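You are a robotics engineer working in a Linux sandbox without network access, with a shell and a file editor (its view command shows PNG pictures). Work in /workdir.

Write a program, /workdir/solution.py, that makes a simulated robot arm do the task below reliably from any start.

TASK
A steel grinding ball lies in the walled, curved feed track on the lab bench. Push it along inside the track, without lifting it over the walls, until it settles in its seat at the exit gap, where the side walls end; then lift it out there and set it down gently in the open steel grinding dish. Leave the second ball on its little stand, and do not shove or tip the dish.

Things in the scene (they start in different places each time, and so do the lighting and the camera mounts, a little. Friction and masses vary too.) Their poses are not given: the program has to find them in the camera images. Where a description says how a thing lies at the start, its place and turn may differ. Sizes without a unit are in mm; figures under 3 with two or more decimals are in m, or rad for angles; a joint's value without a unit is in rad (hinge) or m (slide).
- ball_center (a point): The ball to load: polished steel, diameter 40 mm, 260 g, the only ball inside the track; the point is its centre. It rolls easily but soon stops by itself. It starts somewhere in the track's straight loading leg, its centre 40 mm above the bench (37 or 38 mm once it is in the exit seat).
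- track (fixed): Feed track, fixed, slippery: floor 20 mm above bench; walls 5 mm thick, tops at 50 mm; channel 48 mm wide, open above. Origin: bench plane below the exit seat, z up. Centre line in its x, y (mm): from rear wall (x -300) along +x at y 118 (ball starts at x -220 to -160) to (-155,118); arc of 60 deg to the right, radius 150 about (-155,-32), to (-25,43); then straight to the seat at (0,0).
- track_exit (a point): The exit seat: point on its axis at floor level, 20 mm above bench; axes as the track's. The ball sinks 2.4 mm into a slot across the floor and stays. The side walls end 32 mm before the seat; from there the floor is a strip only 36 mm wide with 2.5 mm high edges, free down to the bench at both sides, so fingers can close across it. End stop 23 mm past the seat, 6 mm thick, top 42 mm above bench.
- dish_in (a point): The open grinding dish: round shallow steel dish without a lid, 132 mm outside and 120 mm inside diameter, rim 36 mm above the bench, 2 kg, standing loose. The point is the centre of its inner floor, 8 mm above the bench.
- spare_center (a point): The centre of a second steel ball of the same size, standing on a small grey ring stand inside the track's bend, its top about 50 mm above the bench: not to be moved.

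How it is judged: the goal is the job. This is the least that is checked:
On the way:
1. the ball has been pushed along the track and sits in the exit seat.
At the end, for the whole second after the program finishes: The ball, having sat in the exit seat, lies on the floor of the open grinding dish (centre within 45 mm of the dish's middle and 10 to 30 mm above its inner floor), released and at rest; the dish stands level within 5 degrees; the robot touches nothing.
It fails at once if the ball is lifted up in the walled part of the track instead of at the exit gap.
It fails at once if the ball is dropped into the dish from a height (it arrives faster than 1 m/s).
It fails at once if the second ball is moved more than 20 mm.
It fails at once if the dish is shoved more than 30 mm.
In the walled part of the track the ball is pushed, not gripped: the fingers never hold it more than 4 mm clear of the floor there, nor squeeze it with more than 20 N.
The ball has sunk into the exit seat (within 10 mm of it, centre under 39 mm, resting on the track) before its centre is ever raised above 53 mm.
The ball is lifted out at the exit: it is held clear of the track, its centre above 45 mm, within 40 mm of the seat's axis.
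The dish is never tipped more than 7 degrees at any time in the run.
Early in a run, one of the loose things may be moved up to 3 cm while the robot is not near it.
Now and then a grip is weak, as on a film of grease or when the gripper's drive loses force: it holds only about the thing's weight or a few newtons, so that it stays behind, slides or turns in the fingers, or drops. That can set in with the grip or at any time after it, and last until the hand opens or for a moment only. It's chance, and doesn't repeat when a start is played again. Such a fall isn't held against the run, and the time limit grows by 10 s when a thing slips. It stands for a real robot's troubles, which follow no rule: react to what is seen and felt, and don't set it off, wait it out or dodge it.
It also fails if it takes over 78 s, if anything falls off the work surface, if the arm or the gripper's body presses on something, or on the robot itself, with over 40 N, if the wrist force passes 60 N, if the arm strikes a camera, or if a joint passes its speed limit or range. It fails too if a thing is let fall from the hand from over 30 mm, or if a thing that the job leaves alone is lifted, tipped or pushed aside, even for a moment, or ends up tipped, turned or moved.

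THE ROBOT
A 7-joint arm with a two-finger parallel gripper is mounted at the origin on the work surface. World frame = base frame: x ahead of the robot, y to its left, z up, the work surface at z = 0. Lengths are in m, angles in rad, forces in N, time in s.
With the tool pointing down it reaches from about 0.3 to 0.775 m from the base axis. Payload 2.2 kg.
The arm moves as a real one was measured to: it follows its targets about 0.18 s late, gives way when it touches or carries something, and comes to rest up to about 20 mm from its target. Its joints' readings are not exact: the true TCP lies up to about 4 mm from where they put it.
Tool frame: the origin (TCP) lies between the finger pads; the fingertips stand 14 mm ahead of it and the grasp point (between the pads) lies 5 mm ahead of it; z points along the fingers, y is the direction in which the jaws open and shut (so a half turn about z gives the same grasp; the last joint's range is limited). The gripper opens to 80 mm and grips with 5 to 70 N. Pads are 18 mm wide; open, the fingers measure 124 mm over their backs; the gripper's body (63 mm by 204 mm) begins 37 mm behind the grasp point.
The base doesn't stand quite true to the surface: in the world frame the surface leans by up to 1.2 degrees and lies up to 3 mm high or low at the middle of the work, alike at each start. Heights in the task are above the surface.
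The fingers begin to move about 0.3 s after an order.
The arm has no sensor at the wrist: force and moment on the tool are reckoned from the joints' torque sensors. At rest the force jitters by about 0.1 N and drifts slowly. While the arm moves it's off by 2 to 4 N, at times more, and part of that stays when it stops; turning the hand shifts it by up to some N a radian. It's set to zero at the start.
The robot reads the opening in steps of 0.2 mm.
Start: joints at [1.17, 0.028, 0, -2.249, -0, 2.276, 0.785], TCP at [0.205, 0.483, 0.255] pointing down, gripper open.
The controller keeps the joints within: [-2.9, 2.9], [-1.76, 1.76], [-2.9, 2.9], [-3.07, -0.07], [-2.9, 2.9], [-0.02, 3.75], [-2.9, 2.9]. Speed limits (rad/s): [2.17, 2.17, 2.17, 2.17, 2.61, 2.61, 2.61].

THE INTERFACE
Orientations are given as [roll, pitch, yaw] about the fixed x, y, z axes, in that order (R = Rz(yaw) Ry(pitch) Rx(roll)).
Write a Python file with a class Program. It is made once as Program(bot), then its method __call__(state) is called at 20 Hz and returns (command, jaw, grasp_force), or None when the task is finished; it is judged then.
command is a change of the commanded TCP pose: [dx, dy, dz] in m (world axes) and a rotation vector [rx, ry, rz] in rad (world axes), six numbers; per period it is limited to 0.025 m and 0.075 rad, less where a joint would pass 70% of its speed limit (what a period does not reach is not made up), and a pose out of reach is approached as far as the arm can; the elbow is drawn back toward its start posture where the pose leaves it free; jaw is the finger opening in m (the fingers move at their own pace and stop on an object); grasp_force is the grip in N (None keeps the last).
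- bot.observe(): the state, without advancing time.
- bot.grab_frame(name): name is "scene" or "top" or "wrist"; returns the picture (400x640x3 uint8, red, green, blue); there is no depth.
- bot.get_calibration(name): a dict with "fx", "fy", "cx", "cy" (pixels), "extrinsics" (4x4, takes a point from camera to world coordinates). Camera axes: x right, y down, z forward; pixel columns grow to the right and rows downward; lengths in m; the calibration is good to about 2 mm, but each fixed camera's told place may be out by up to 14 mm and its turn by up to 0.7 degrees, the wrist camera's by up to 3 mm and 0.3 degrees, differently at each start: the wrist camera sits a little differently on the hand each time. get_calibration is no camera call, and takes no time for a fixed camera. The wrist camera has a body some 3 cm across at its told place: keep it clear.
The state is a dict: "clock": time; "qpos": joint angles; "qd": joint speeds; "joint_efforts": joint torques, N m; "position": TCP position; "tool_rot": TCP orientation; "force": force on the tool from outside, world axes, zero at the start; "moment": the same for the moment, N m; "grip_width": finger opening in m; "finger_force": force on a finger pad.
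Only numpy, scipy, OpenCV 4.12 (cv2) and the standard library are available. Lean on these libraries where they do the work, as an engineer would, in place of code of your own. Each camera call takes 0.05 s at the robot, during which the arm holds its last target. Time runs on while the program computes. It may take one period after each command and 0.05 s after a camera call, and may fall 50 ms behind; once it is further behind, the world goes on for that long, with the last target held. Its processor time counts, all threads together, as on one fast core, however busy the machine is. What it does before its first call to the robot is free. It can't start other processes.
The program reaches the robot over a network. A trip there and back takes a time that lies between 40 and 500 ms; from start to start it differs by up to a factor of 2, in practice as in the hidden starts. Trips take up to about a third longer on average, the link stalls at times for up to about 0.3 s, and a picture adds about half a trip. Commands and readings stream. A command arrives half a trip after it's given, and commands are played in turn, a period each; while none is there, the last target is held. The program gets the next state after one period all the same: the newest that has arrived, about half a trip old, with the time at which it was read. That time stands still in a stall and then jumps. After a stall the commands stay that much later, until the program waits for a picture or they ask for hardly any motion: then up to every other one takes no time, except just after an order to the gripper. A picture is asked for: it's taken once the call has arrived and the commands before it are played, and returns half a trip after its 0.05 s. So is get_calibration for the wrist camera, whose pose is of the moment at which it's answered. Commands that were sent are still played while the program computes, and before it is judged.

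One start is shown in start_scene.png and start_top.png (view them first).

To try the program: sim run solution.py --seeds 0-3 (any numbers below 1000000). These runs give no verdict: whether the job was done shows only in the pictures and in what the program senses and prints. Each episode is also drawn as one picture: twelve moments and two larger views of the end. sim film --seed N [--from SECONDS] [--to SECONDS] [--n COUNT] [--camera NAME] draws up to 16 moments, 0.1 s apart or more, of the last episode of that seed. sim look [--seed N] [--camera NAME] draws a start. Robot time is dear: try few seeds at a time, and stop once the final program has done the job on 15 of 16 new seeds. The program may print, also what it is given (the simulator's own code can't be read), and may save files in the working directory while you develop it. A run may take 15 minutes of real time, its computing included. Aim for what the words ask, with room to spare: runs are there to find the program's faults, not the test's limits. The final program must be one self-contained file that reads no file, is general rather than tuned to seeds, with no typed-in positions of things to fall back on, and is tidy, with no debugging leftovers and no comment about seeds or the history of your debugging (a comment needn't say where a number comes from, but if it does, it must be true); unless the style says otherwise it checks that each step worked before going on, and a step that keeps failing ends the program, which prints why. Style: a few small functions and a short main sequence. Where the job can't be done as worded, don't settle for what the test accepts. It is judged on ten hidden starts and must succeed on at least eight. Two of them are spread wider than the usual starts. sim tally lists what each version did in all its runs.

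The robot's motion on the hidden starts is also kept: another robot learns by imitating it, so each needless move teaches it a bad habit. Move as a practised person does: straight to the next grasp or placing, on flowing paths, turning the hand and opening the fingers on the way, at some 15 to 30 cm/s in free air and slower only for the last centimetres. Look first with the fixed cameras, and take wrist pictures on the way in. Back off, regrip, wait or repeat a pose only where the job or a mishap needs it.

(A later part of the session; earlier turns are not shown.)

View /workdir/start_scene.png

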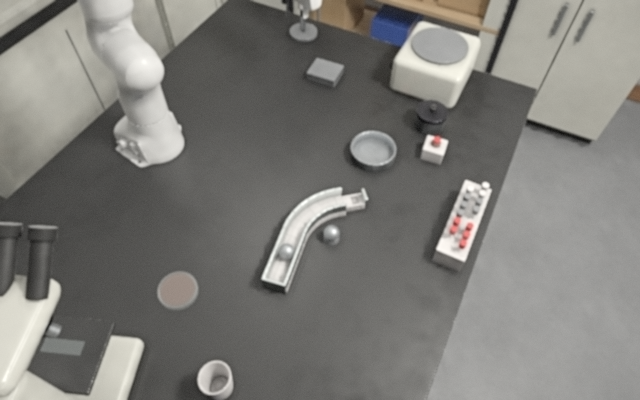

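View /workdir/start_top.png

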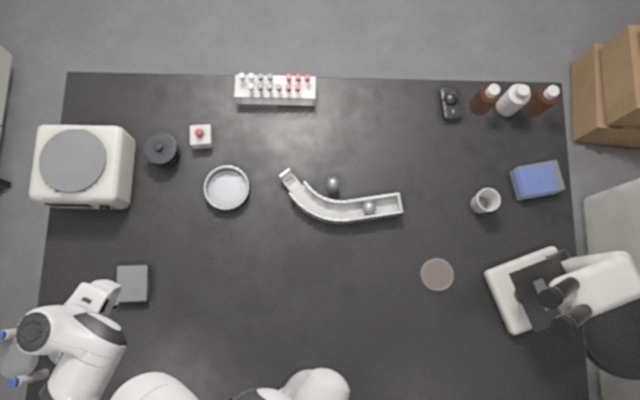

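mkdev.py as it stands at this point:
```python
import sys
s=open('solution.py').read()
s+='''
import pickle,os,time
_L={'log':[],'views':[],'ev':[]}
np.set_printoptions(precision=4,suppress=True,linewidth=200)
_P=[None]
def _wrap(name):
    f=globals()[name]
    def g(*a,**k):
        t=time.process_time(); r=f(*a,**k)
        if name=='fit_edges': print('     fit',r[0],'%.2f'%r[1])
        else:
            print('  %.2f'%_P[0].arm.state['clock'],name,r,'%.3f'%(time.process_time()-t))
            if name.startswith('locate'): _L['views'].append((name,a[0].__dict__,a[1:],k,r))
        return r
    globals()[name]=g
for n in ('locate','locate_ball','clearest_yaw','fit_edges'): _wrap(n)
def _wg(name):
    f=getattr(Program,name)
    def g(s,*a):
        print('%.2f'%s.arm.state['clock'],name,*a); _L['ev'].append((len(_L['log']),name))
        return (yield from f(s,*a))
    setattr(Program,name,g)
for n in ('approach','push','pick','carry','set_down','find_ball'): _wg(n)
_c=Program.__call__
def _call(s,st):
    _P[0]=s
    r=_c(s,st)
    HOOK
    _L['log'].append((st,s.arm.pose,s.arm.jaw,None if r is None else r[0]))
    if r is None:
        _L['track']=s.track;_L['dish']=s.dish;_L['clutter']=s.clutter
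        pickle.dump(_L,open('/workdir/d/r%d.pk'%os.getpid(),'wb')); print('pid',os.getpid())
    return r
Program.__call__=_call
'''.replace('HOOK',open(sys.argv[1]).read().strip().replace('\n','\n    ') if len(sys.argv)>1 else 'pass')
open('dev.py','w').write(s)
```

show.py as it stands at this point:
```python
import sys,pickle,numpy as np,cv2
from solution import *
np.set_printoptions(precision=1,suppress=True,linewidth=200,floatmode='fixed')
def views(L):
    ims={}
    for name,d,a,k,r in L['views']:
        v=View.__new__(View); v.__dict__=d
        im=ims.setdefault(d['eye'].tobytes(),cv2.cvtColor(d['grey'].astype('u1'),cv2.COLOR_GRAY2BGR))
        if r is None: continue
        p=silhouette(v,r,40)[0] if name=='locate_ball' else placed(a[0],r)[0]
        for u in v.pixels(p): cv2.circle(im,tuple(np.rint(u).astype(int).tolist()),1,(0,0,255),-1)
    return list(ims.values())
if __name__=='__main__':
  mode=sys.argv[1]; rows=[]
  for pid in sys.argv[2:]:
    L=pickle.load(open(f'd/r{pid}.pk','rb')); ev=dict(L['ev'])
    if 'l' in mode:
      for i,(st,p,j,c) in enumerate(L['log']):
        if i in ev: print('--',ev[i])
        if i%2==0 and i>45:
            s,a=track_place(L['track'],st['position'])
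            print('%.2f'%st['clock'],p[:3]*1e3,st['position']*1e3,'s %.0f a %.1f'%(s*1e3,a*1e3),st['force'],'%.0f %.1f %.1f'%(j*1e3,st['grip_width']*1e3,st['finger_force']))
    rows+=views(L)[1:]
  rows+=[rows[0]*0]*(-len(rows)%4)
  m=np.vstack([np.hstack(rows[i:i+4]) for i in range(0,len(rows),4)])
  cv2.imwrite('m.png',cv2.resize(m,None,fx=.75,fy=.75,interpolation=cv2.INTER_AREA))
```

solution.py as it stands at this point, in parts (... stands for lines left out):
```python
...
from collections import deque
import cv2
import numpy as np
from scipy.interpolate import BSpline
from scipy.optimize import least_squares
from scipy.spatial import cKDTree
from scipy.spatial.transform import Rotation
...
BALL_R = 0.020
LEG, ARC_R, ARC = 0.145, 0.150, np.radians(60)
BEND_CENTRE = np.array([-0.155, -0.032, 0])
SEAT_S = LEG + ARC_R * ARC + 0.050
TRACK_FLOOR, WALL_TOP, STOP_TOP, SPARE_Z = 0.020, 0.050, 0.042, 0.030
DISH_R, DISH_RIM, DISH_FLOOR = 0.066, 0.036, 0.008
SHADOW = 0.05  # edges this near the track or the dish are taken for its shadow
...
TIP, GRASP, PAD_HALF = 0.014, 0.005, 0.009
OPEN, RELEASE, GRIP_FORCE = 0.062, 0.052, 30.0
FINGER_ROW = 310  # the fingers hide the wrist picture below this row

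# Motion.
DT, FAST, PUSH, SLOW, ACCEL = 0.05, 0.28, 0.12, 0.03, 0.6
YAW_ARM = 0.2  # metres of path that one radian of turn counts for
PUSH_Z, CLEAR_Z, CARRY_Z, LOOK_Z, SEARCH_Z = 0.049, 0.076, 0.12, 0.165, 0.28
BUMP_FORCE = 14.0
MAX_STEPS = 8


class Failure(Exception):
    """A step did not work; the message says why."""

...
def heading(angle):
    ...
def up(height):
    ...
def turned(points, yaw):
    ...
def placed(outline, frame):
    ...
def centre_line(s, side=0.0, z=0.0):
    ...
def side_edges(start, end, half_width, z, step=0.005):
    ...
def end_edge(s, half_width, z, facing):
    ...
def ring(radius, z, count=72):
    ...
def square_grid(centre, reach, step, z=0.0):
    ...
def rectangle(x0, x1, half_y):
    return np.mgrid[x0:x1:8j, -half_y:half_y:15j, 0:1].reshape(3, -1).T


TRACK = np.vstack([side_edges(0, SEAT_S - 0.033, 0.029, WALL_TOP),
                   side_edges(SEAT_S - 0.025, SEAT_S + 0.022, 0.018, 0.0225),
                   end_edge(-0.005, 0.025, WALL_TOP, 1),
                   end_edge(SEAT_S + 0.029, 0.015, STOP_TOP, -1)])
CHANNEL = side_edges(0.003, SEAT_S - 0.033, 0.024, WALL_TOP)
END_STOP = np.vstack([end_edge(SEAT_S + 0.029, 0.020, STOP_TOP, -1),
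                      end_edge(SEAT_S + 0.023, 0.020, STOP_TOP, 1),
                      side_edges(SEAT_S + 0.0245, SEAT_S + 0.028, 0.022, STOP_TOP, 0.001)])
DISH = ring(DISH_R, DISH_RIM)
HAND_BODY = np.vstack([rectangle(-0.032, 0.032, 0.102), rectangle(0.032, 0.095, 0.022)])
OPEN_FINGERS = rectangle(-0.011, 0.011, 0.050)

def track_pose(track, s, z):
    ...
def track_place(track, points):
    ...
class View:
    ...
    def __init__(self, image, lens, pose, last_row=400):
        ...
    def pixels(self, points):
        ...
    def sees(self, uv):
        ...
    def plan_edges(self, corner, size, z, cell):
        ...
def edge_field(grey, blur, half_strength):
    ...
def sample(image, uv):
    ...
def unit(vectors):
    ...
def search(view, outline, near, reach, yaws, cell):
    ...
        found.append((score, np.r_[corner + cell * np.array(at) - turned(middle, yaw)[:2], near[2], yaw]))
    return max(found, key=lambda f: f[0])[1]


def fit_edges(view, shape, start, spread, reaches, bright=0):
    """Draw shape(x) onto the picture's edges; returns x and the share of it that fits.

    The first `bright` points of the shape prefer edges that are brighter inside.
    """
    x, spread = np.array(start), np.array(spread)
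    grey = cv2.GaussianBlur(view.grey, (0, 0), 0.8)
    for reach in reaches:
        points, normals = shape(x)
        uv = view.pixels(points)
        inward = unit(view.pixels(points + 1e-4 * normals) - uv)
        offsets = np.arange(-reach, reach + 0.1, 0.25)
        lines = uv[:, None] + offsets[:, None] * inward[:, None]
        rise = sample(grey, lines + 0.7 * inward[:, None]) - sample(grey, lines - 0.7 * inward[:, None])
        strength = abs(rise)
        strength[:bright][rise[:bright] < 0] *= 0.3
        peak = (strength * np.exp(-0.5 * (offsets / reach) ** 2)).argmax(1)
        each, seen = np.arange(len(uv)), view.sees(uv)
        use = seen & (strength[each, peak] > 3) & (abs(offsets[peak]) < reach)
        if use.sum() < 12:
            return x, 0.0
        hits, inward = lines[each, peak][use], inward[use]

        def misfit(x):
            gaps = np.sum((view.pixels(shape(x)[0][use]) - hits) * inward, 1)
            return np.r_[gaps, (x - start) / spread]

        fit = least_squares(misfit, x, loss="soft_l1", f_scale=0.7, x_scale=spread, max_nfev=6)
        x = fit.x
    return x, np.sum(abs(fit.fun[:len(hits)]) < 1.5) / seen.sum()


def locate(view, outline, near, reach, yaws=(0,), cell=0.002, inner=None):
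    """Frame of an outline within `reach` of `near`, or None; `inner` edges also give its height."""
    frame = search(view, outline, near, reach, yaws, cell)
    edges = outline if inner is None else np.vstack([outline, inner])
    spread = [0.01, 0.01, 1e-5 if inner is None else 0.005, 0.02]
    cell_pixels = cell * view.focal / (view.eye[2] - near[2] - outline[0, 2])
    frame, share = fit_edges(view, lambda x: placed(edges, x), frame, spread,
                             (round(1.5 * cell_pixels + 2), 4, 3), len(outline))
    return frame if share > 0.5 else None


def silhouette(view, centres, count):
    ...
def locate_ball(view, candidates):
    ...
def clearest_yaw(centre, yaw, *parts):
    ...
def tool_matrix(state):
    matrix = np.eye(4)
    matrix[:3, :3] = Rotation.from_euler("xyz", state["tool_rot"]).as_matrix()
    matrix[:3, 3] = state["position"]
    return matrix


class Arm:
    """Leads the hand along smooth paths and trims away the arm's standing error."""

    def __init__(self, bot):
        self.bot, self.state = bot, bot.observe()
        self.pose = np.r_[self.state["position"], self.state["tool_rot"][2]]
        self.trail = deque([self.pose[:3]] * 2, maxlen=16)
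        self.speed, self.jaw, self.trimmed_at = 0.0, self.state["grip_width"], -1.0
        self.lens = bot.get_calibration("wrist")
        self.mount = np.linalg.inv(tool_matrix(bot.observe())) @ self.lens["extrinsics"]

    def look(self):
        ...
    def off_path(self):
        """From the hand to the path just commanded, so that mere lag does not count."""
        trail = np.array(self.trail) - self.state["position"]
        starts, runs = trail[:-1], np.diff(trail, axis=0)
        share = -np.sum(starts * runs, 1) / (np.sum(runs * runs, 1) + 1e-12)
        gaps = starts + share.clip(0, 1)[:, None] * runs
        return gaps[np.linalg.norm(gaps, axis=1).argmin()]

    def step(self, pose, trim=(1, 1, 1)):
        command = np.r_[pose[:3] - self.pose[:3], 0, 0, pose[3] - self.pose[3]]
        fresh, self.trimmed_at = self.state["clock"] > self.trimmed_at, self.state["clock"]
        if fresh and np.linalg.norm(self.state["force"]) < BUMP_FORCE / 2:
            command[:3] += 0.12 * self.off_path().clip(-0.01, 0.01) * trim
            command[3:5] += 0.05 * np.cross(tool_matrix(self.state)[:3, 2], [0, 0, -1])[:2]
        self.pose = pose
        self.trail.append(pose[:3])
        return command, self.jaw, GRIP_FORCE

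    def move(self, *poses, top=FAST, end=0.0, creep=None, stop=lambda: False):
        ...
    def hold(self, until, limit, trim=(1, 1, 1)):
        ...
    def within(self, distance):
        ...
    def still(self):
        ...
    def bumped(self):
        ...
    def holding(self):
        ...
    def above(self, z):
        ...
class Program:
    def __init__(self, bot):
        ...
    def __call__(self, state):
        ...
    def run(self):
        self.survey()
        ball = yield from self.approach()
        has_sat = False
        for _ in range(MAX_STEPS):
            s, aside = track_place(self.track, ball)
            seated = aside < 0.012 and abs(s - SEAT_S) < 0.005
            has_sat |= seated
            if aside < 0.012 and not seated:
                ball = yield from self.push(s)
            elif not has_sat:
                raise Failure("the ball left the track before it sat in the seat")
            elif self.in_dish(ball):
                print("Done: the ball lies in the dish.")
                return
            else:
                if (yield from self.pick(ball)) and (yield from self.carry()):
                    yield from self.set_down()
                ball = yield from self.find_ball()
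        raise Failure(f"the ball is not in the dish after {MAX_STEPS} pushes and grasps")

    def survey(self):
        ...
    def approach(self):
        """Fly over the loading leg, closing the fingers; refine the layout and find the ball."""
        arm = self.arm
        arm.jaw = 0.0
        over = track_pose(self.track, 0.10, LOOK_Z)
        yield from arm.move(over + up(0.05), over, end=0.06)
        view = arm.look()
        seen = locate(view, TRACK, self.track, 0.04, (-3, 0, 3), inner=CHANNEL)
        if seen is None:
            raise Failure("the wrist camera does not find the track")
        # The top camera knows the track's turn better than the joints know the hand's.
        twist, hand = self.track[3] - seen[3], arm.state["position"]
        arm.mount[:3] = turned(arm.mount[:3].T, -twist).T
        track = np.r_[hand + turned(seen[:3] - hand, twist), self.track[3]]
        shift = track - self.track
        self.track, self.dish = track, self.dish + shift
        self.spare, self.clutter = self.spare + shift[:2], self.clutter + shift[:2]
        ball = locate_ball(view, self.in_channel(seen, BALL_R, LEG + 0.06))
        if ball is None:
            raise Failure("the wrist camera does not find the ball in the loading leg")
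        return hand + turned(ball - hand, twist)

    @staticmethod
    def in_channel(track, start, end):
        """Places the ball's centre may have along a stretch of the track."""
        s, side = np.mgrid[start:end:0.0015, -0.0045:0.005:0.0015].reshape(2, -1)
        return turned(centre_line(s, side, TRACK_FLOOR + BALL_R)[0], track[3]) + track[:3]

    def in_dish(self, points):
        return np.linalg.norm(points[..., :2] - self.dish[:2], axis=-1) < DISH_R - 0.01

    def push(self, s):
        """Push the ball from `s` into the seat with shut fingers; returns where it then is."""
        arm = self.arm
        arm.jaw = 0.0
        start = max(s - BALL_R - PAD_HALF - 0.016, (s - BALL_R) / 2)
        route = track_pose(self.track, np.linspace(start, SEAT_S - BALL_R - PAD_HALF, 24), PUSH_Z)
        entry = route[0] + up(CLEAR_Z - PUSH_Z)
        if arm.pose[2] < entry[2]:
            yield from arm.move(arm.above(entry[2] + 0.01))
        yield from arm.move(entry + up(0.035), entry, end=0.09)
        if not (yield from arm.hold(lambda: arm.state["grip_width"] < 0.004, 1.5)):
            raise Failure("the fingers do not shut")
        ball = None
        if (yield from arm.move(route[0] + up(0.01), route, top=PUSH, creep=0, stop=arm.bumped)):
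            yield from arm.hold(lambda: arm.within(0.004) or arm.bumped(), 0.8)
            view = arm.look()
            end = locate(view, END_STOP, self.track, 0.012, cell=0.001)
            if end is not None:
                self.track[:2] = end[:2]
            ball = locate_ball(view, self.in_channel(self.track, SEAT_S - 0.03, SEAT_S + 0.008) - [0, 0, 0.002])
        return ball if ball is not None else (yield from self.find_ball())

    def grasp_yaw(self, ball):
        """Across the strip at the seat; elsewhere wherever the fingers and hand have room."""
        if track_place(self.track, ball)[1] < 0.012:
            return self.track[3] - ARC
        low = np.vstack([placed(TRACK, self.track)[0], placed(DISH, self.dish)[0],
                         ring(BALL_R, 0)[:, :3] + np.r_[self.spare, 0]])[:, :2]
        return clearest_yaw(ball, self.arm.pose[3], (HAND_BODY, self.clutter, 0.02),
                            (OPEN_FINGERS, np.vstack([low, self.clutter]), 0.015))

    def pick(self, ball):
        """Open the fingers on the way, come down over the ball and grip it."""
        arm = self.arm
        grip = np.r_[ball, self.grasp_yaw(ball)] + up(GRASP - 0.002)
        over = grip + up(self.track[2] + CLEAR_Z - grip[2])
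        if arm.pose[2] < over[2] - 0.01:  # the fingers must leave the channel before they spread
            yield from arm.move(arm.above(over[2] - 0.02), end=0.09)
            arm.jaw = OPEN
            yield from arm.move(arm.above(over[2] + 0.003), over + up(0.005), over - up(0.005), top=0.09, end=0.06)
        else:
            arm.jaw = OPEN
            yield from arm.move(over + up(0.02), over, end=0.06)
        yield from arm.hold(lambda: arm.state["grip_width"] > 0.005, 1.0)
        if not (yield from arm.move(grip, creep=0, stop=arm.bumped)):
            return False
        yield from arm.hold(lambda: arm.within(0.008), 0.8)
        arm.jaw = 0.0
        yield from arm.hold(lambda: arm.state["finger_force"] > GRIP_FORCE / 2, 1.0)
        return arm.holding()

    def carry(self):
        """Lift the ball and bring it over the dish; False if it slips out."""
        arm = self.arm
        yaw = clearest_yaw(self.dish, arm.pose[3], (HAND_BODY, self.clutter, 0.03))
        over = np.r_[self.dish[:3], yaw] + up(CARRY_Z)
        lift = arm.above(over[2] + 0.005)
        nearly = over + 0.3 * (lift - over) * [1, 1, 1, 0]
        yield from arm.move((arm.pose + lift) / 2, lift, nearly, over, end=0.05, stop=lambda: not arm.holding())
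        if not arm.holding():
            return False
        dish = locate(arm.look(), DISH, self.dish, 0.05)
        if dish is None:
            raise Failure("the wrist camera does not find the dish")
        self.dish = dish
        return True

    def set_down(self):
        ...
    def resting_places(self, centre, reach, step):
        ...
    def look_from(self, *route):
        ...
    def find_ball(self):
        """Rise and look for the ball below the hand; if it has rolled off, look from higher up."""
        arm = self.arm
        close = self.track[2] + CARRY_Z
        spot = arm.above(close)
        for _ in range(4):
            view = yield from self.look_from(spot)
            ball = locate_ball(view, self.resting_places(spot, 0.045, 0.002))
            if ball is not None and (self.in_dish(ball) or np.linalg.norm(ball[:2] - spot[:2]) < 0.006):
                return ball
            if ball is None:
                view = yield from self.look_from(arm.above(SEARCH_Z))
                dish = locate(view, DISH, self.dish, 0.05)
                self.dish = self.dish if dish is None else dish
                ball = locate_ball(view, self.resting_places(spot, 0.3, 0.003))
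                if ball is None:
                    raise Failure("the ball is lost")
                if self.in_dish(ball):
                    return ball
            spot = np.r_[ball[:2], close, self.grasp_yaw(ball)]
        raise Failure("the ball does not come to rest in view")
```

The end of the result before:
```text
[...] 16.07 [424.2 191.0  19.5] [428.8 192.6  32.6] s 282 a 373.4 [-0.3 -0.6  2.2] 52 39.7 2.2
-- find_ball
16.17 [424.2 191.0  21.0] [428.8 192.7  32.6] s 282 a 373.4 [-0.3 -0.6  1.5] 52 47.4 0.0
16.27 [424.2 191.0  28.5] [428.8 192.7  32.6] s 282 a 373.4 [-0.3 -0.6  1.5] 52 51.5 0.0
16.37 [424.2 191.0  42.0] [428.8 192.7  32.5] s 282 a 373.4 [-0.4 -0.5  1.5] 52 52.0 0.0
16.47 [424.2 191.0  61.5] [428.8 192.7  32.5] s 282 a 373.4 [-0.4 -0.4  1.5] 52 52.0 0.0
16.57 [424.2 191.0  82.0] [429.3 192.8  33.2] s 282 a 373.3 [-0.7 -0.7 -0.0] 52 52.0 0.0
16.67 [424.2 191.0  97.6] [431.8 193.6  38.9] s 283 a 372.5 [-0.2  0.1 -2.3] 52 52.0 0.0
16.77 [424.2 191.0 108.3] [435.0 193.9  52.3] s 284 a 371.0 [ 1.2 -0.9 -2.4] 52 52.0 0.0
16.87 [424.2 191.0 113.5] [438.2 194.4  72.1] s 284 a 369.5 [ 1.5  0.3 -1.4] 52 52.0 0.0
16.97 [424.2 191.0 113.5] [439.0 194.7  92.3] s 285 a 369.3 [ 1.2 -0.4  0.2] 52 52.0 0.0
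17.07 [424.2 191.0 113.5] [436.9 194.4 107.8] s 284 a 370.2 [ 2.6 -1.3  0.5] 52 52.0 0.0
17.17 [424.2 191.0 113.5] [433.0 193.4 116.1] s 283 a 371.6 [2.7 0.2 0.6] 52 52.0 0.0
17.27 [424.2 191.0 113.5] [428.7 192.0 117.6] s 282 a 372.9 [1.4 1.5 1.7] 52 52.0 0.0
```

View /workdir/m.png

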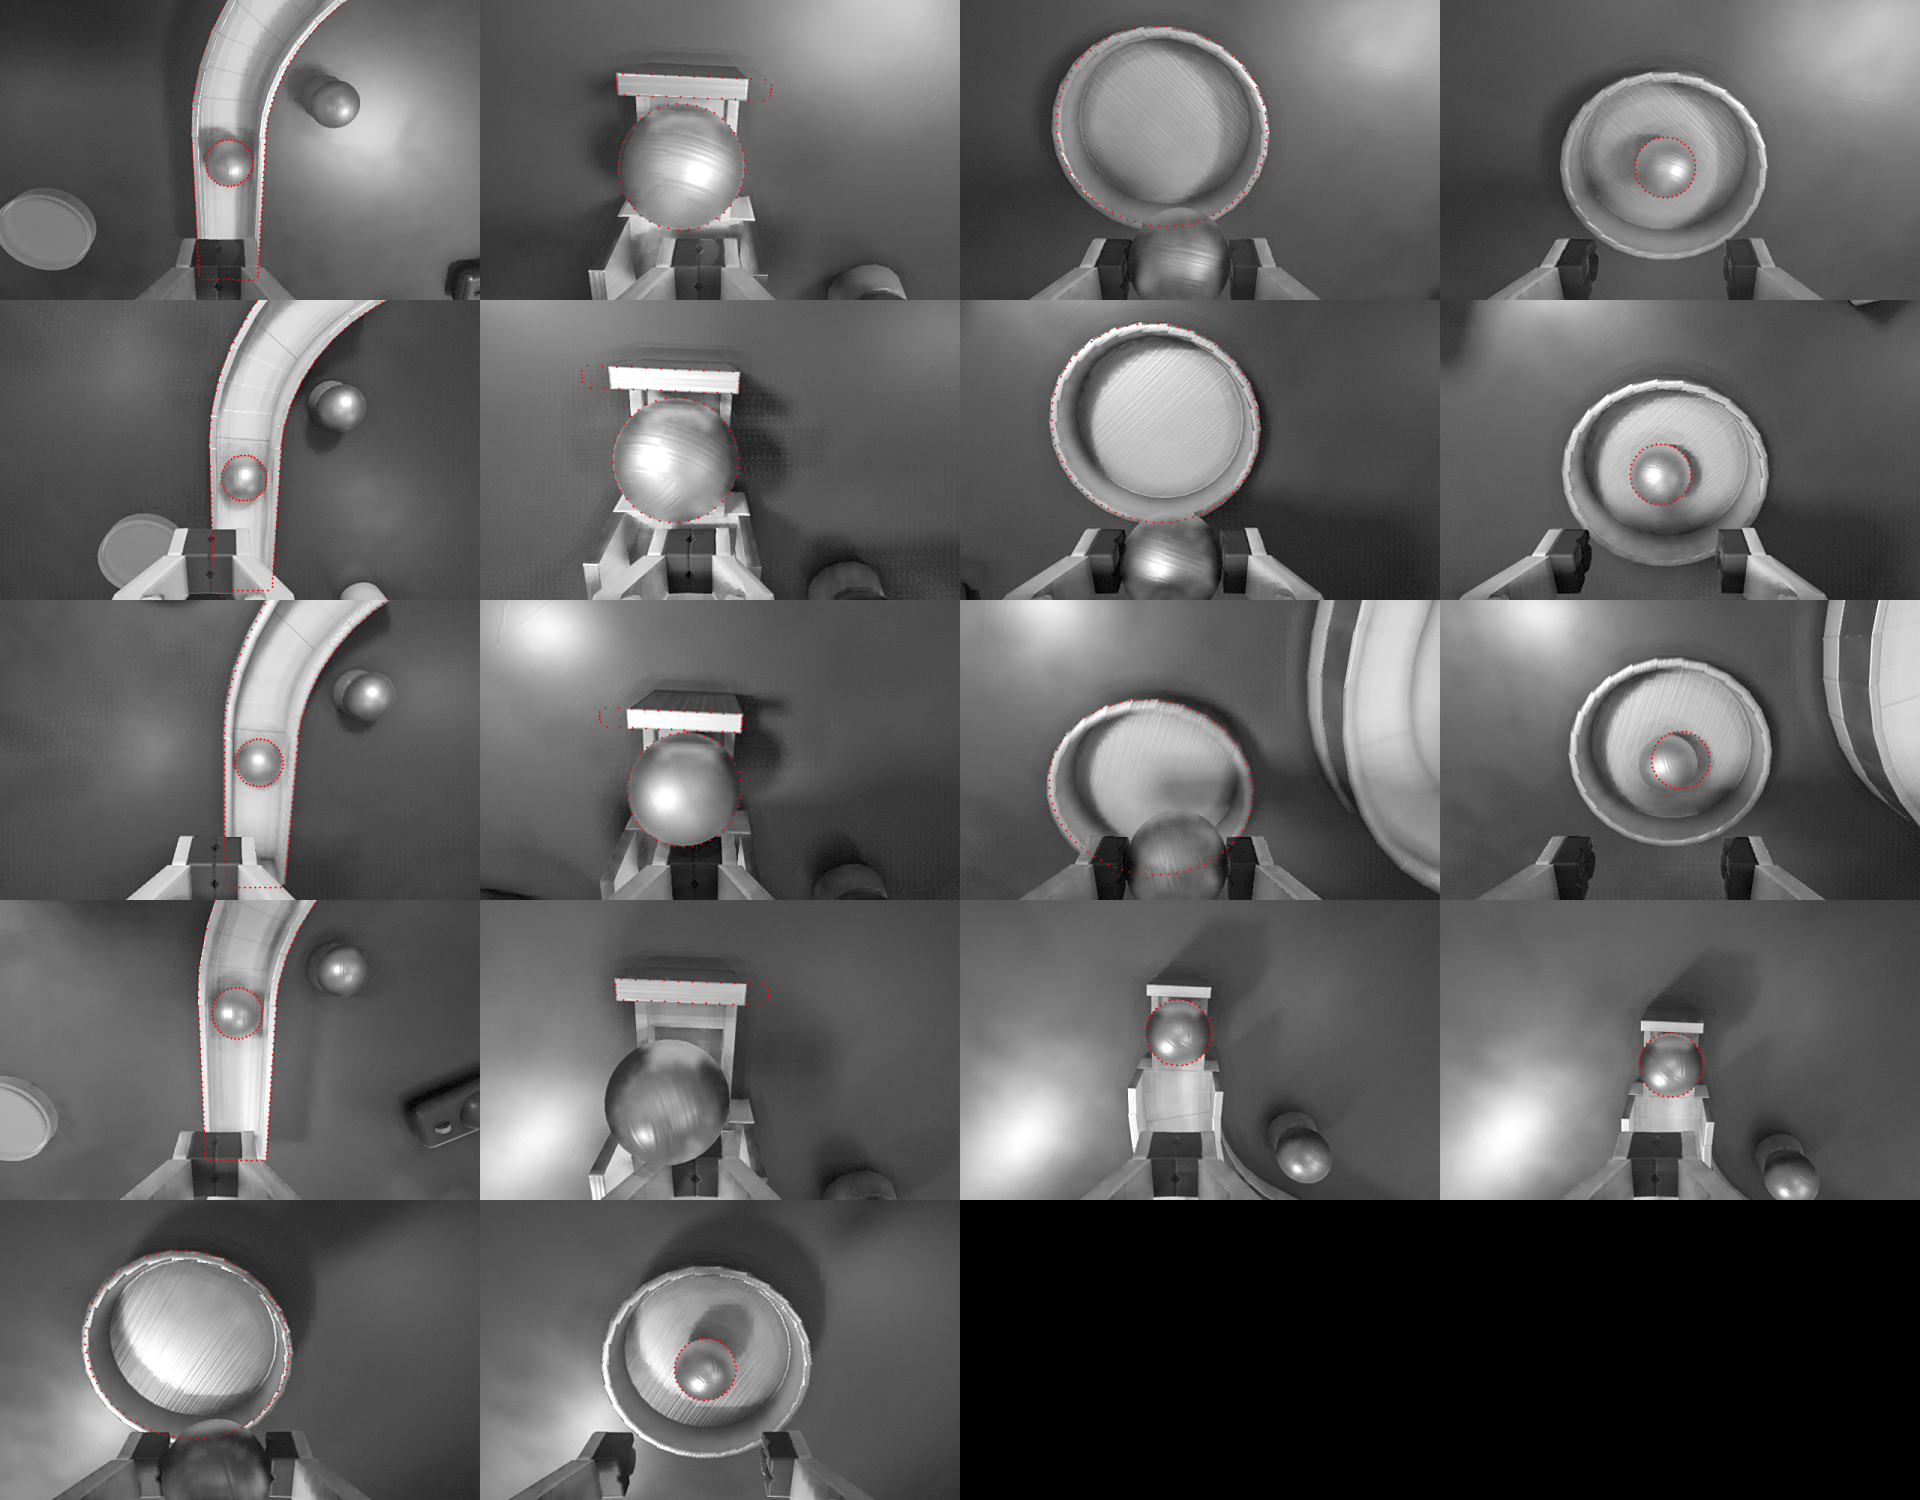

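```bash
cd /workdir; cat > ident.py <<'E'
import pickle,glob,sys,numpy as np
from scipy.spatial.transform import Rotation as Ro
np.set_printoptions(precision=2,suppress=True,linewidth=200)
DH=[(0,.333,0),(0,0,-1),(0,.316,1),(.0825,0,1),(-.0825,.384,-1),(0,0,1),(.088,0,1)]
def jac(q,p):
    T=np.eye(4);Z=[];O=[]
    for (a,d,k),t in zip(DH,q):
        ca,sa=(1,0) if k==0 else (0,k); c,s=np.cos(t),np.sin(t)
        T=T@np.array([[c,-s,0,a],[s*ca,c*ca,-sa,-d*sa],[s*sa,c*sa,ca,d*ca],[0,0,0,1]]);Z.append(T[:3,2]);O.append(T[:3,3])
    Z=np.array(Z);O=np.array(O)
    return np.vstack([np.cross(Z,p-O).T,Z.T]),T
for f in sorted(glob.glob('d/r*.pk')):
    L=pickle.load(open(f,'rb')); log=L['log'][:-1]
    st=log[0][0]; J,T=jac(st['qpos'],st['position'])
    p=np.array([.205,.483,.255]);p=st['position'].copy(); R=Ro.from_euler('xyz',st['tool_rot']); C=[];
    for s,_,_,c in log:
        p=p+c[:3]; R=Ro.from_rotvec(c[3:])*R; C.append((p,R))
    best=[]
    ev=[i for i,n in L['ev'] if n=='carry'][0]
    for lag in (3,4,5,6,7,8):
        A=[];b=[]
        for i in range(12,ev):
            s=log[i][0]
            if any(abs(log[k][0]['clock']-log[k-1][0]['clock']-.05)>.02 for k in range(i-9,i+1)): continue
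            J,_=jac(s['qpos'],s['position']); W=np.array([1,1,1,.3,.3,.3])[:,None]
            e=np.r_[C[i-lag][0]-s['position'],(C[i-lag][1]*Ro.from_euler('xyz',s['tool_rot']).inv()).as_rotvec()]
            A.append(W*np.hstack([J*np.tanh(s['qd']/.015),J*s['qd'],np.eye(6)]));b.append(W[:,0]*e)
        A=np.vstack(A);b=np.concatenate(b);x=np.linalg.lstsq(A,b,rcond=None)[0]
        best.append(((A@x-b).std(),lag,x))
    r,lag,x=min(best,key=lambda t:t[0]);print(f,'lag',lag,'res %.1f'%(r*1e3),'fric mrad',x[:7]*1e3,'visc ms',x[7:14]*1e3,'off',x[14:17]*1e3)
print(T[:3,3]-st['position'])
E
python3 ident.py; python3 - <<'E'
import pickle,numpy as np
np.set_printoptions(precision=2,suppress=True,linewidth=200)
L=pickle.load(open('/workdir/d/r6590.pk','rb'))
for s,p,j,c in L['log'][70:150:3]: print('%.2f'%s['clock'],s['qd'],np.degrees(s['qpos']))
E
```

```text
d/r5720.pk lag 5 res 2.2 fric mrad [ 4.59  5.49  5.43  8.    7.66 10.4  18.68] visc ms [-12.87  90.58   9.16  71.68  20.15  83.26  16.46] off [ 3.23 -2.64  0.14]
d/r6583.pk lag 6 res 2.8 fric mrad [ 4.4   5.53  3.5   7.78  8.13  5.6  19.56] visc ms [-14.66  70.3   -6.77  52.49  -0.46 104.33  -0.31] off [ 1.91 -2.32  1.69]
d/r6586.pk lag 6 res 2.6 fric mrad [ 2.34  5.27 -0.3   6.55  8.5  12.39 15.83] visc ms [-31.11  56.06 -16.13  35.01 -29.89  17.87 -14.86] off [ 1.7  -0.96  0.76]
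d/r6589.pk lag 6 res 2.2 fric mrad [ 4.34  6.78  3.94  9.02  5.23 11.95 26.53] visc ms [-8.02 66.37 17.67 58.11 41.98 66.55 -5.14] off [ 2.4  -2.57  0.37]
d/r6590.pk lag 6 res 2.8 fric mrad [ 4.72  4.23  5.72  7.86  9.63  7.08 21.58] visc ms [-12.88  60.83 -23.53  47.53  -7.52  88.66  -3.6 ] off [ 2.34 -2.58  1.96]
[0.   0.   0.21]
4.14 [-0.19  0.22  0.15  0.19 -0.    0.   -0.03] [  -2.69   28.18  -23.84 -108.54   13.41  134.    -74.6 ]
4.29 [-0.06  0.05  0.09  0.05  0.    0.    0.  ] [  -3.43   29.24  -23.08 -107.62   13.41  134.    -74.65]
4.44 [-0.21  0.12  0.2   0.04  0.    0.02 -0.04] [  -4.56   29.83  -21.77 -107.29   13.41  134.01  -74.72]
4.59 [-0.31  0.34  0.26  0.04  0.07  0.31 -0.12] [  -6.87   31.78  -19.7  -107.01   13.75  135.53  -75.47]
4.74 [-0.27  0.43  0.24  0.1   0.02  0.33 -0.08] [  -9.45   35.22  -17.49 -106.45   14.2   138.47  -76.4 ]
4.89 [-0.19  0.3   0.18  0.12  0.    0.2  -0.02] [ -11.46   38.43  -15.67 -105.48   14.24  140.77  -76.74]
5.04 [-0.15  0.19  0.17  0.09  0.    0.15 -0.  ] [ -12.85   40.46  -14.21 -104.58   14.24  142.2   -76.78]
5.19 [-0.02  0.08  0.14 -0.   -0.    0.12 -0.  ] [ -13.66   41.68  -12.86 -104.25   14.24  143.51  -76.78]
5.34 [ 0.02  0.    0.16  0.   -0.    0.07  0.07] [ -13.65   41.93  -11.49 -104.26   14.24  144.23  -76.67]
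5.49 [ 0.07 -0.06  0.06 -0.13 -0.03  0.1   0.21] [ -13.2    41.65  -10.86 -105.07   14.06  144.79  -75.59]
5.64 [ 0.18 -0.1  -0.   -0.17  0.    0.09  0.6 ] [ -12.16   40.94  -10.59 -106.42   13.97  145.69  -71.88]
5.79 [ 0.2  -0.08 -0.   -0.15 -0.    0.11  0.72] [ -10.54   40.1   -10.59 -107.91   13.97  146.44  -66.1 ]
5.94 [ 0.19 -0.06  0.   -0.1  -0.    0.09  0.75] [  -8.86   39.44  -10.59 -109.06   13.97  147.16  -59.73]
6.09 [ 0.19 -0.04 -0.02 -0.05 -0.    0.04  0.76] [  -7.23   39.01  -10.63 -109.67   13.97  147.71  -53.21]
6.24 [ 0.19 -0.02 -0.04 -0.03 -0.    0.    0.75] [  -5.58   38.73  -10.93 -109.97   13.97  147.84  -46.73]
6.39 [ 0.18 -0.   -0.05 -0.    0.01 -0.01  0.75] [  -3.98   38.63  -11.31 -110.06   13.97  147.84  -40.28]
6.54 [ 0.17  0.   -0.03  0.    0.   -0.    0.75] [  -2.46   38.63  -11.63 -110.06   13.97  147.84  -33.85]
6.69 [ 0.15 -0.   -0.02  0.01 -0.    0.    0.74] [  -1.04   38.63  -11.88 -110.05   13.97  147.84  -27.45]
6.84 [ 0.12  0.02 -0.01  0.1  -0.   -0.04  0.73] [   0.13   38.65  -12.   -109.65   13.97  147.8   -21.15]
6.99 [ 0.08  0.11 -0.01  0.25 -0.   -0.16  0.71] [   1.01   39.17  -12.1  -108.12   13.97  146.85  -14.99]
7.14 [ 0.05  0.2  -0.01  0.36  0.   -0.19  0.69] [   1.56   40.5   -12.18 -105.46   13.97  145.31   -8.97]
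7.29 [ 0.03  0.25  0.    0.42  0.   -0.19  0.45] [   1.87   42.47  -12.19 -102.04   13.97  143.61   -3.62]
7.44 [ 0.    0.23  0.02  0.36 -0.07 -0.14  0.2 ] [  1.99  44.58 -12.14 -98.61  13.67 142.14  -1.07]
7.59 [ 0.    0.14  0.04  0.2  -0.07 -0.1   0.13] [  1.99  46.21 -11.92 -96.13  13.01 141.22   0.31]
7.74 [-0.03  0.05  0.06  0.06 -0.09 -0.    0.08] [  1.91  46.99 -11.52 -95.05  12.27 140.99   1.23]
7.89 [-0.07 -0.    0.07  0.01 -0.08 -0.    0.05] [  1.46  47.13 -10.94 -94.82  11.54 140.99   1.77]
8.04 [-0.07  0.    0.08  0.01 -0.07 -0.    0.04] [  0.87  47.13 -10.29 -94.7   10.9  140.96   2.17]
```

```bash
cd /workdir; sed -n '1,/return np.vstack/p' ident.py > id2.py; cat >> id2.py <<'E'
q0=np.array([1.17,.028,0,-2.249,0,2.276,.785])
for f in sorted(glob.glob('d/r*.pk')):
    log=pickle.load(open(f,'rb'))['log']; A=[];b=[]
    for s,*_ in log[15:]:
        J,_=jac(s['qpos'],s['position']); n=np.linalg.svd(J)[2][-1]
        A.append(n*(q0-s['qpos'])); b.append(n@s['qd'])
    A=np.array(A);b=np.array(b)
    k=np.linalg.lstsq(A.sum(1)[:,None],b,rcond=None)[0]; x=np.linalg.lstsq(A,b,rcond=None)[0]
    print(k,b.std(),(A.sum(1)*k-b).std(),x,(A@x-b).std())
E
python3 id2.py
```

```text
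[-0.02] 0.12412686268551888 0.1250400015556583 [-0.03  0.62  0.6  -2.09  0.15 -1.19 -0.01] 0.03423942373775376
[0.09] 0.1486319481411697 0.1481068523452066 [-0.04 -3.4   0.74 -2.91  2.01  3.17 -0.02] 0.03654165531871598
[0.16] 0.18851582799806613 0.18204098049054 [ -0.03   2.92   0.72  -2.54  -3.59 -18.03  -0.1 ] 0.05290185459042656
[0.02] 0.11721121205256219 0.11635201951285343 [-0.01 -0.67  0.55 -3.69  1.65  5.09  0.01] 0.04022377805747223
[0.04] 0.13165374366686255 0.13028141219004954 [-0.05  1.42  0.71 -1.48 -1.27 -9.15  0.  ] 0.03126447794158313
```

```bash
cd /workdir; cat > t8.py <<'E'
import pickle,sys
from solution import *
np.set_printoptions(precision=4,suppress=True)
L=pickle.load(open('d/r6589.pk','rb'))
name,d,a,k,r=L['views'][3]
v=View.__new__(View); v.__dict__=d
f=search(v,TRACK,a[1],.04,(-3,0,3),.002); print(f,r,v.eye,track_place(r,v.eye))
E=np.vstack([TRACK,CHANNEL]);out=[]
for x in (f,r):
    im=cv2.resize(cv2.cvtColor(d['grey'].astype('u1'),cv2.COLOR_GRAY2BGR),None,fx=3,fy=3,interpolation=cv2.INTER_CUBIC)
    for u in v.pixels(placed(E,x)[0]): cv2.circle(im,tuple(np.rint(u*3+1).astype(int).tolist()),2,(0,0,255),-1)
    out.append(im[:1000,800:1600])
cv2.imwrite('m.png',np.hstack(out))
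E
python3 t8.py
```

View /workdir/m.png

```text
[0.6133 0.1623 0.     1.2921] [0.6084 0.1626 0.0026 1.3165] [0.45   0.1143 0.2609] (np.float64(0.2015), 0.03610919823122838)
```

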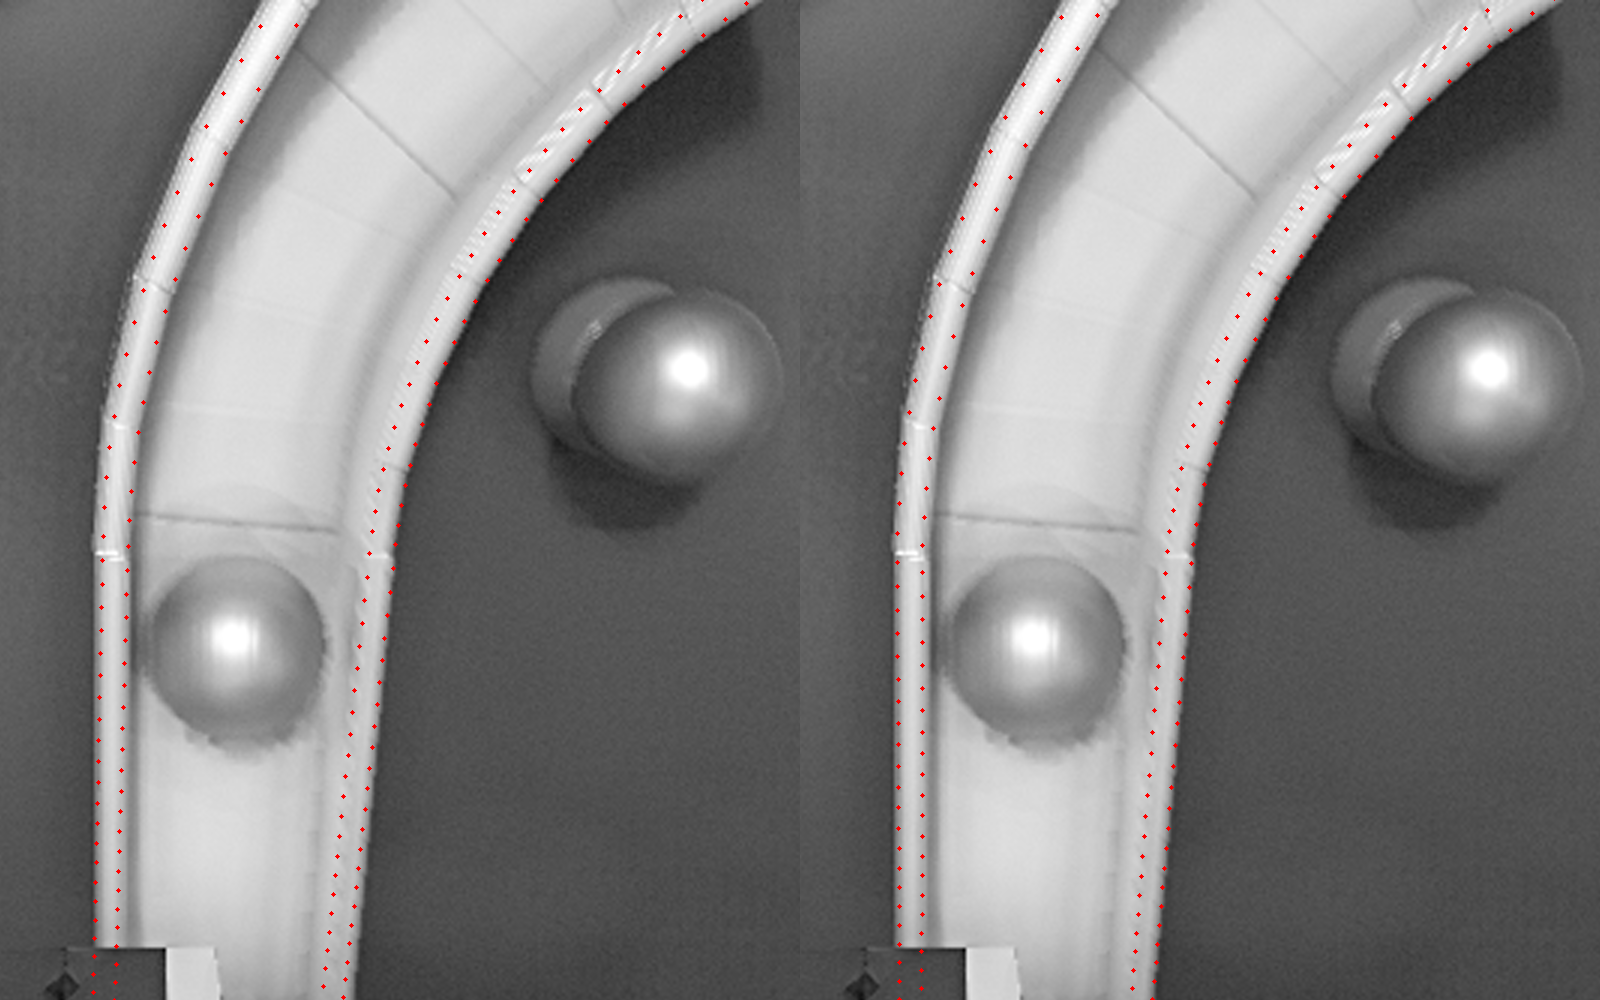

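```bash
cd /workdir; python3 - <<'E'
s=open('solution.py').read()
def rep(a,b):
    global s
    assert s.count(a)==1,a
    s=s.replace(a,b)
rep("SEAT_S + 0.029, 0.020, STOP","SEAT_S + 0.029, 0.016, STOP");rep("SEAT_S + 0.023, 0.020, STOP","SEAT_S + 0.023, 0.016, STOP");rep("0.022, STOP_TOP, 0.001","0.018, STOP_TOP, 0.001")
rep("""    return x, np.sum(abs(fit.fun[:len(hits)]) < 1.5) / seen.sum()
""","""    use[use] = abs(fit.fun[:len(hits)]) < 1.5
    return x, use[:bright or None].sum() / max(seen[:bright or None].sum(), 1)
""")
rep("The first `bright` points of the shape prefer edges that are brighter inside.","If `bright` is given, that many first points prefer edges that are brighter inside,\n    and the share is theirs.")
rep("cell=0.002, inner=None):","cell=0.002, z_spread=1e-5, inner=TRACK[:0]):")
rep(", or None; `inner` edges also give its height.",", or None; `inner` edges sharpen the fit.")
rep("""    edges = outline if inner is None else np.vstack([outline, inner])
    spread = [0.01, 0.01, 1e-5 if inner is None else 0.005, 0.02]
""","""    edges = np.vstack([outline, inner])
""")
rep("frame, spread,\n","frame, [0.01, 0.01, z_spread, 0.02],\n")
rep("return frame if share > 0.5 else None","return frame if share > 0.4 else None")
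rep("(-3, 0, 3), inner=CHANNEL","(-3, 0, 3), z_spread=0.005, inner=CHANNEL")
rep("locate(arm.look(), DISH, self.dish, 0.05)","locate(arm.look(), DISH, self.dish, 0.05, z_spread=0.005)")
rep("""        self.dish = dish
        return True""","""        self.dish[:2] = dish[:2]  # the thin rim gives too rough a height to keep
        return True""")
rep("""                self.dish = self.dish if dish is None else dish
""","""                if dish is not None:
                    self.dish[:2] = dish[:2]
""")
rep("\n# Motion.","""
# Arm: links as (a, d, twist in quarter turns); the angle each joint lets its target
# run ahead before it overcomes friction; the time by which it trails the quickest joints.
LINKS = [(0, 0.333, 0), (0, 0, -1), (0, 0.316, 1), (0.0825, 0, 1), (-0.0825, 0.384, -1), (0, 0, 1), (0.088, 0, 1)]
JOINT_SLACK = np.array([4.0, 5.0, 3.5, 7.5, 7.0, 9.0, 15.0]) / 1000
JOINT_LAG = np.array([0, 0.065, 0, 0.055, 0, 0.07, 0])
ELBOW_RETURN = 0.7  # rate at which the controller draws the third joint back to zero

# Motion.""")
rep('''class Arm:
    """Leads the hand along smooth paths and trims away the arm's standing error."""
''','''def jacobian(joints, tcp):
    frame, columns = np.eye(4), []
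    for (a, d, twist), angle in zip(LINKS, joints):
        c, s, straight = np.cos(angle), np.sin(angle), 1 - abs(twist)
        frame = frame @ [[c, -s, 0, a], [s * straight, c * straight, -twist, -d * twist],
                         [s * twist, c * twist, straight, d * straight], [0, 0, 0, 1]]
        columns.append(frame[:3, 2:].T)
    axes, origins = np.transpose(columns, (1, 0, 2))
    return np.hstack([np.cross(axes, tcp - origins), axes]).T


class Arm:
    """Leads the hand along smooth paths, making up for joint friction and standing error."""
''')
rep("""        self.lens = bot""","""        self.slack, self.lead = np.zeros(7), np.zeros(6)
        self.lens = bot""")
rep("""    def step(self, pose, trim=(1, 1, 1)):
        command = np.r_[pose[:3] - self.pose[:3], 0, 0, pose[3] - self.pose[3]]
""","""    def friction_lead(self, motion):
        \"\"\"How far ahead of the path the target must be for the joints to make `motion`.\"\"\"
        joints, tcp = self.state["qpos"], self.state["position"]
        turn = (self.pose[3] - self.state["tool_rot"][2] + np.pi) % (2 * np.pi) - np.pi
        joints = joints + np.linalg.pinv(jacobian(joints, tcp)) @ np.r_[self.pose[:3] - tcp, 0, 0, turn]
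        matrix = jacobian(joints, self.pose[:3])
        elbow = -ELBOW_RETURN * DT * joints * (np.arange(7) == 2)
        travel = elbow + np.linalg.pinv(matrix) @ (motion - matrix @ elbow)
        self.slack = np.clip(self.slack + travel, -JOINT_SLACK, JOINT_SLACK)
        return matrix @ (self.slack + JOINT_LAG * travel / DT)

    def step(self, pose, trim=(1, 1, 1)):
        motion = np.r_[pose[:3] - self.pose[:3], 0, 0, pose[3] - self.pose[3]]
        lead = self.friction_lead(motion)
        command, self.lead = motion + lead - self.lead, lead
""")
rep("0.12 * self.off_path","0.09 * self.off_path")
rep("""        over = track_pose(self.track, 0.10, LOOK_Z)
        yield from arm.move(over + up(0.05), over, end=0.06)
""","""        yield from arm.move(track_pose(self.track, 0.17, LOOK_Z + 0.05), track_pose(self.track, 0.10, LOOK_Z), end=0.06)
""")
rep("np.mgrid[start:end:0.0015, -0.0045:0.005:0.0015]","np.mgrid[start:end:0.0015, -0.0075:0.008:0.0015]")
rep("SEAT_S - BALL_R - PAD_HALF, 24), PUSH_Z)","PUSH_END, 24), PUSH_Z)")
rep("BUMP_FORCE = 14.0","PUSH_END = SEAT_S - BALL_R - PAD_HALF + 0.001\nBUMP_FORCE = 14.0")
a=s.index("        ball = None\n        if (yield"); b=s.index("    def grasp_yaw")
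s=s[:a]+'''        route = route[0] + up(0.01), route
        for beyond in (0.003, 0.006, 0.009):
            if not (yield from arm.move(*route, top=PUSH, creep=0, stop=arm.bumped)):
                break
            yield from arm.hold(lambda: arm.within(0.004) or arm.still(), 0.8)
            view = arm.look()
            end = locate(view, END_STOP, self.track, 0.012, cell=0.001)
            if end is not None:
                self.track[:2] = end[:2]
            ball = locate_ball(view, self.in_channel(self.track, SEAT_S - 0.03, SEAT_S + 0.008) - [0, 0, 0.002])
            if ball is None:
                break
            if self.seated(ball):
                return ball
            route = [track_pose(self.track, PUSH_END + beyond, PUSH_Z)]
        return (yield from self.find_ball())

'''+s[b:]
rep("""    def in_dish(self""","""    def seated(self, ball):
        s, aside = track_place(self.track, ball)
        return aside < 0.012 and abs(s - SEAT_S) < 0.006

    def in_dish(self""")
rep("""            seated = aside < 0.012 and abs(s - SEAT_S) < 0.005
            has_sat |= seated
            if aside < 0.012 and not seated:""","""            has_sat |= self.seated(ball)
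            if aside < 0.012 and not self.seated(ball):""")
rep("""            arm.jaw = OPEN
            yield from arm.move(over + up(0.02), over, end=0.06)
        yield from arm.hold(lambda: arm.state["grip_width"] > 0.005, 1.0)
""","""            yield from arm.hold(lambda: arm.state["grip_width"] > 0.005, 1.0)
        else:
            arm.jaw = OPEN
            yield from arm.hold(lambda: arm.state["grip_width"] > 0.02, 1.0)
            yield from arm.move(over + up(0.02), over, end=0.06)
""")
open('solution.py','w').write(s)
E
cat > stat.py_ <<'E'
E
rm stat.py_; cat > summ.py <<'E'
import sys,pickle,numpy as np
from solution import *
for pid in sys.argv[1:]:
    L=pickle.load(open(f'd/r{pid}.pk','rb')); log=L['log']; ev=L['ev']+[(len(log),'end')]
    ref=np.array([l[1][:3] for l in log]); pos=np.array([l[0]['position'] for l in log]); t=np.array([l[0]['clock'] for l in log])
    out=[]
    for (i,n),(j,_) in zip(ev,ev[1:]):
        if j<=i: continue
        E=[]
        for k in range(i,j):
            if pos[k,2]<.07:
                tr=ref[max(k-16,0):k+1]-pos[k]; a,r=tr[:-1],np.diff(tr,axis=0); g=a+(-(a*r).sum(1)/((r*r).sum(1)+1e-12)).clip(0,1)[:,None]*r
                g=g[np.linalg.norm(g,axis=1).argmin()]; E.append((np.hypot(*g[:2]),abs(g[2])))
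        E=np.max(E,0)*1e3 if E else (0,0)
        x='%s %.1fs xy%.1f z%.1f F%.0f'%(n,t[j-1]-t[i],*E,max(np.linalg.norm(l[0]['force']) for l in log[i:j]))
        if n=='push': x+=' pad%.1f'%max(l[0]['finger_force'] for l in log[i:j])
        if n=='carry': x+=' w%.1f'%(log[j-1][0]['grip_width']*1e3)
        out.append(x)
    print(pid,' | '.join(out[1:]))
E
python3 summ.py 5720 6583 6586 6589 6590; python3 mkdev.py; sim run dev.py --seeds 46,27,41 | grep -v '   fit'
```

```text
seed 46: stopped at 0.00 s: the program stopped with an error, or used up its computing time (0.0 s)
  peaks (forces smoothed over 0.04 s; joint_speed as a share of its limit): {'wrist_N': 0.0, 'joint_speed': 0.0}
  printed:
    Traceback (most recent call last):
      File "/workdir/dev.py", line 545
        else:
        ^^^^
    SyntaxError: invalid syntax
seed 27: stopped at 0.00 s: the program stopped with an error, or used up its computing time (0.0 s)
  peaks (forces smoothed over 0.04 s; joint_speed as a share of its limit): {'wrist_N': 0.0, 'joint_speed': 0.0}
  printed:
    Traceback (most recent call last):
      File "/workdir/dev.py", line 545
        else:
        ^^^^
    SyntaxError: invalid syntax
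seed 41: stopped at 0.00 s: the program stopped with an error, or used up its computing time (0.0 s)
  peaks (forces smoothed over 0.04 s; joint_speed as a share of its limit): {'wrist_N': 0.0, 'joint_speed': 0.0}
  printed:
    Traceback (most recent call last):
      File "/workdir/dev.py", line 545
        else:
        ^^^^
    SyntaxError: invalid syntax
3 run
Traceback (most recent call last):
  File "/workdir/summ.py", line 2, in <module>
    from solution import *
  File "/workdir/solution.py", line 545
    else:
    ^^^^
SyntaxError: invalid syntax
```

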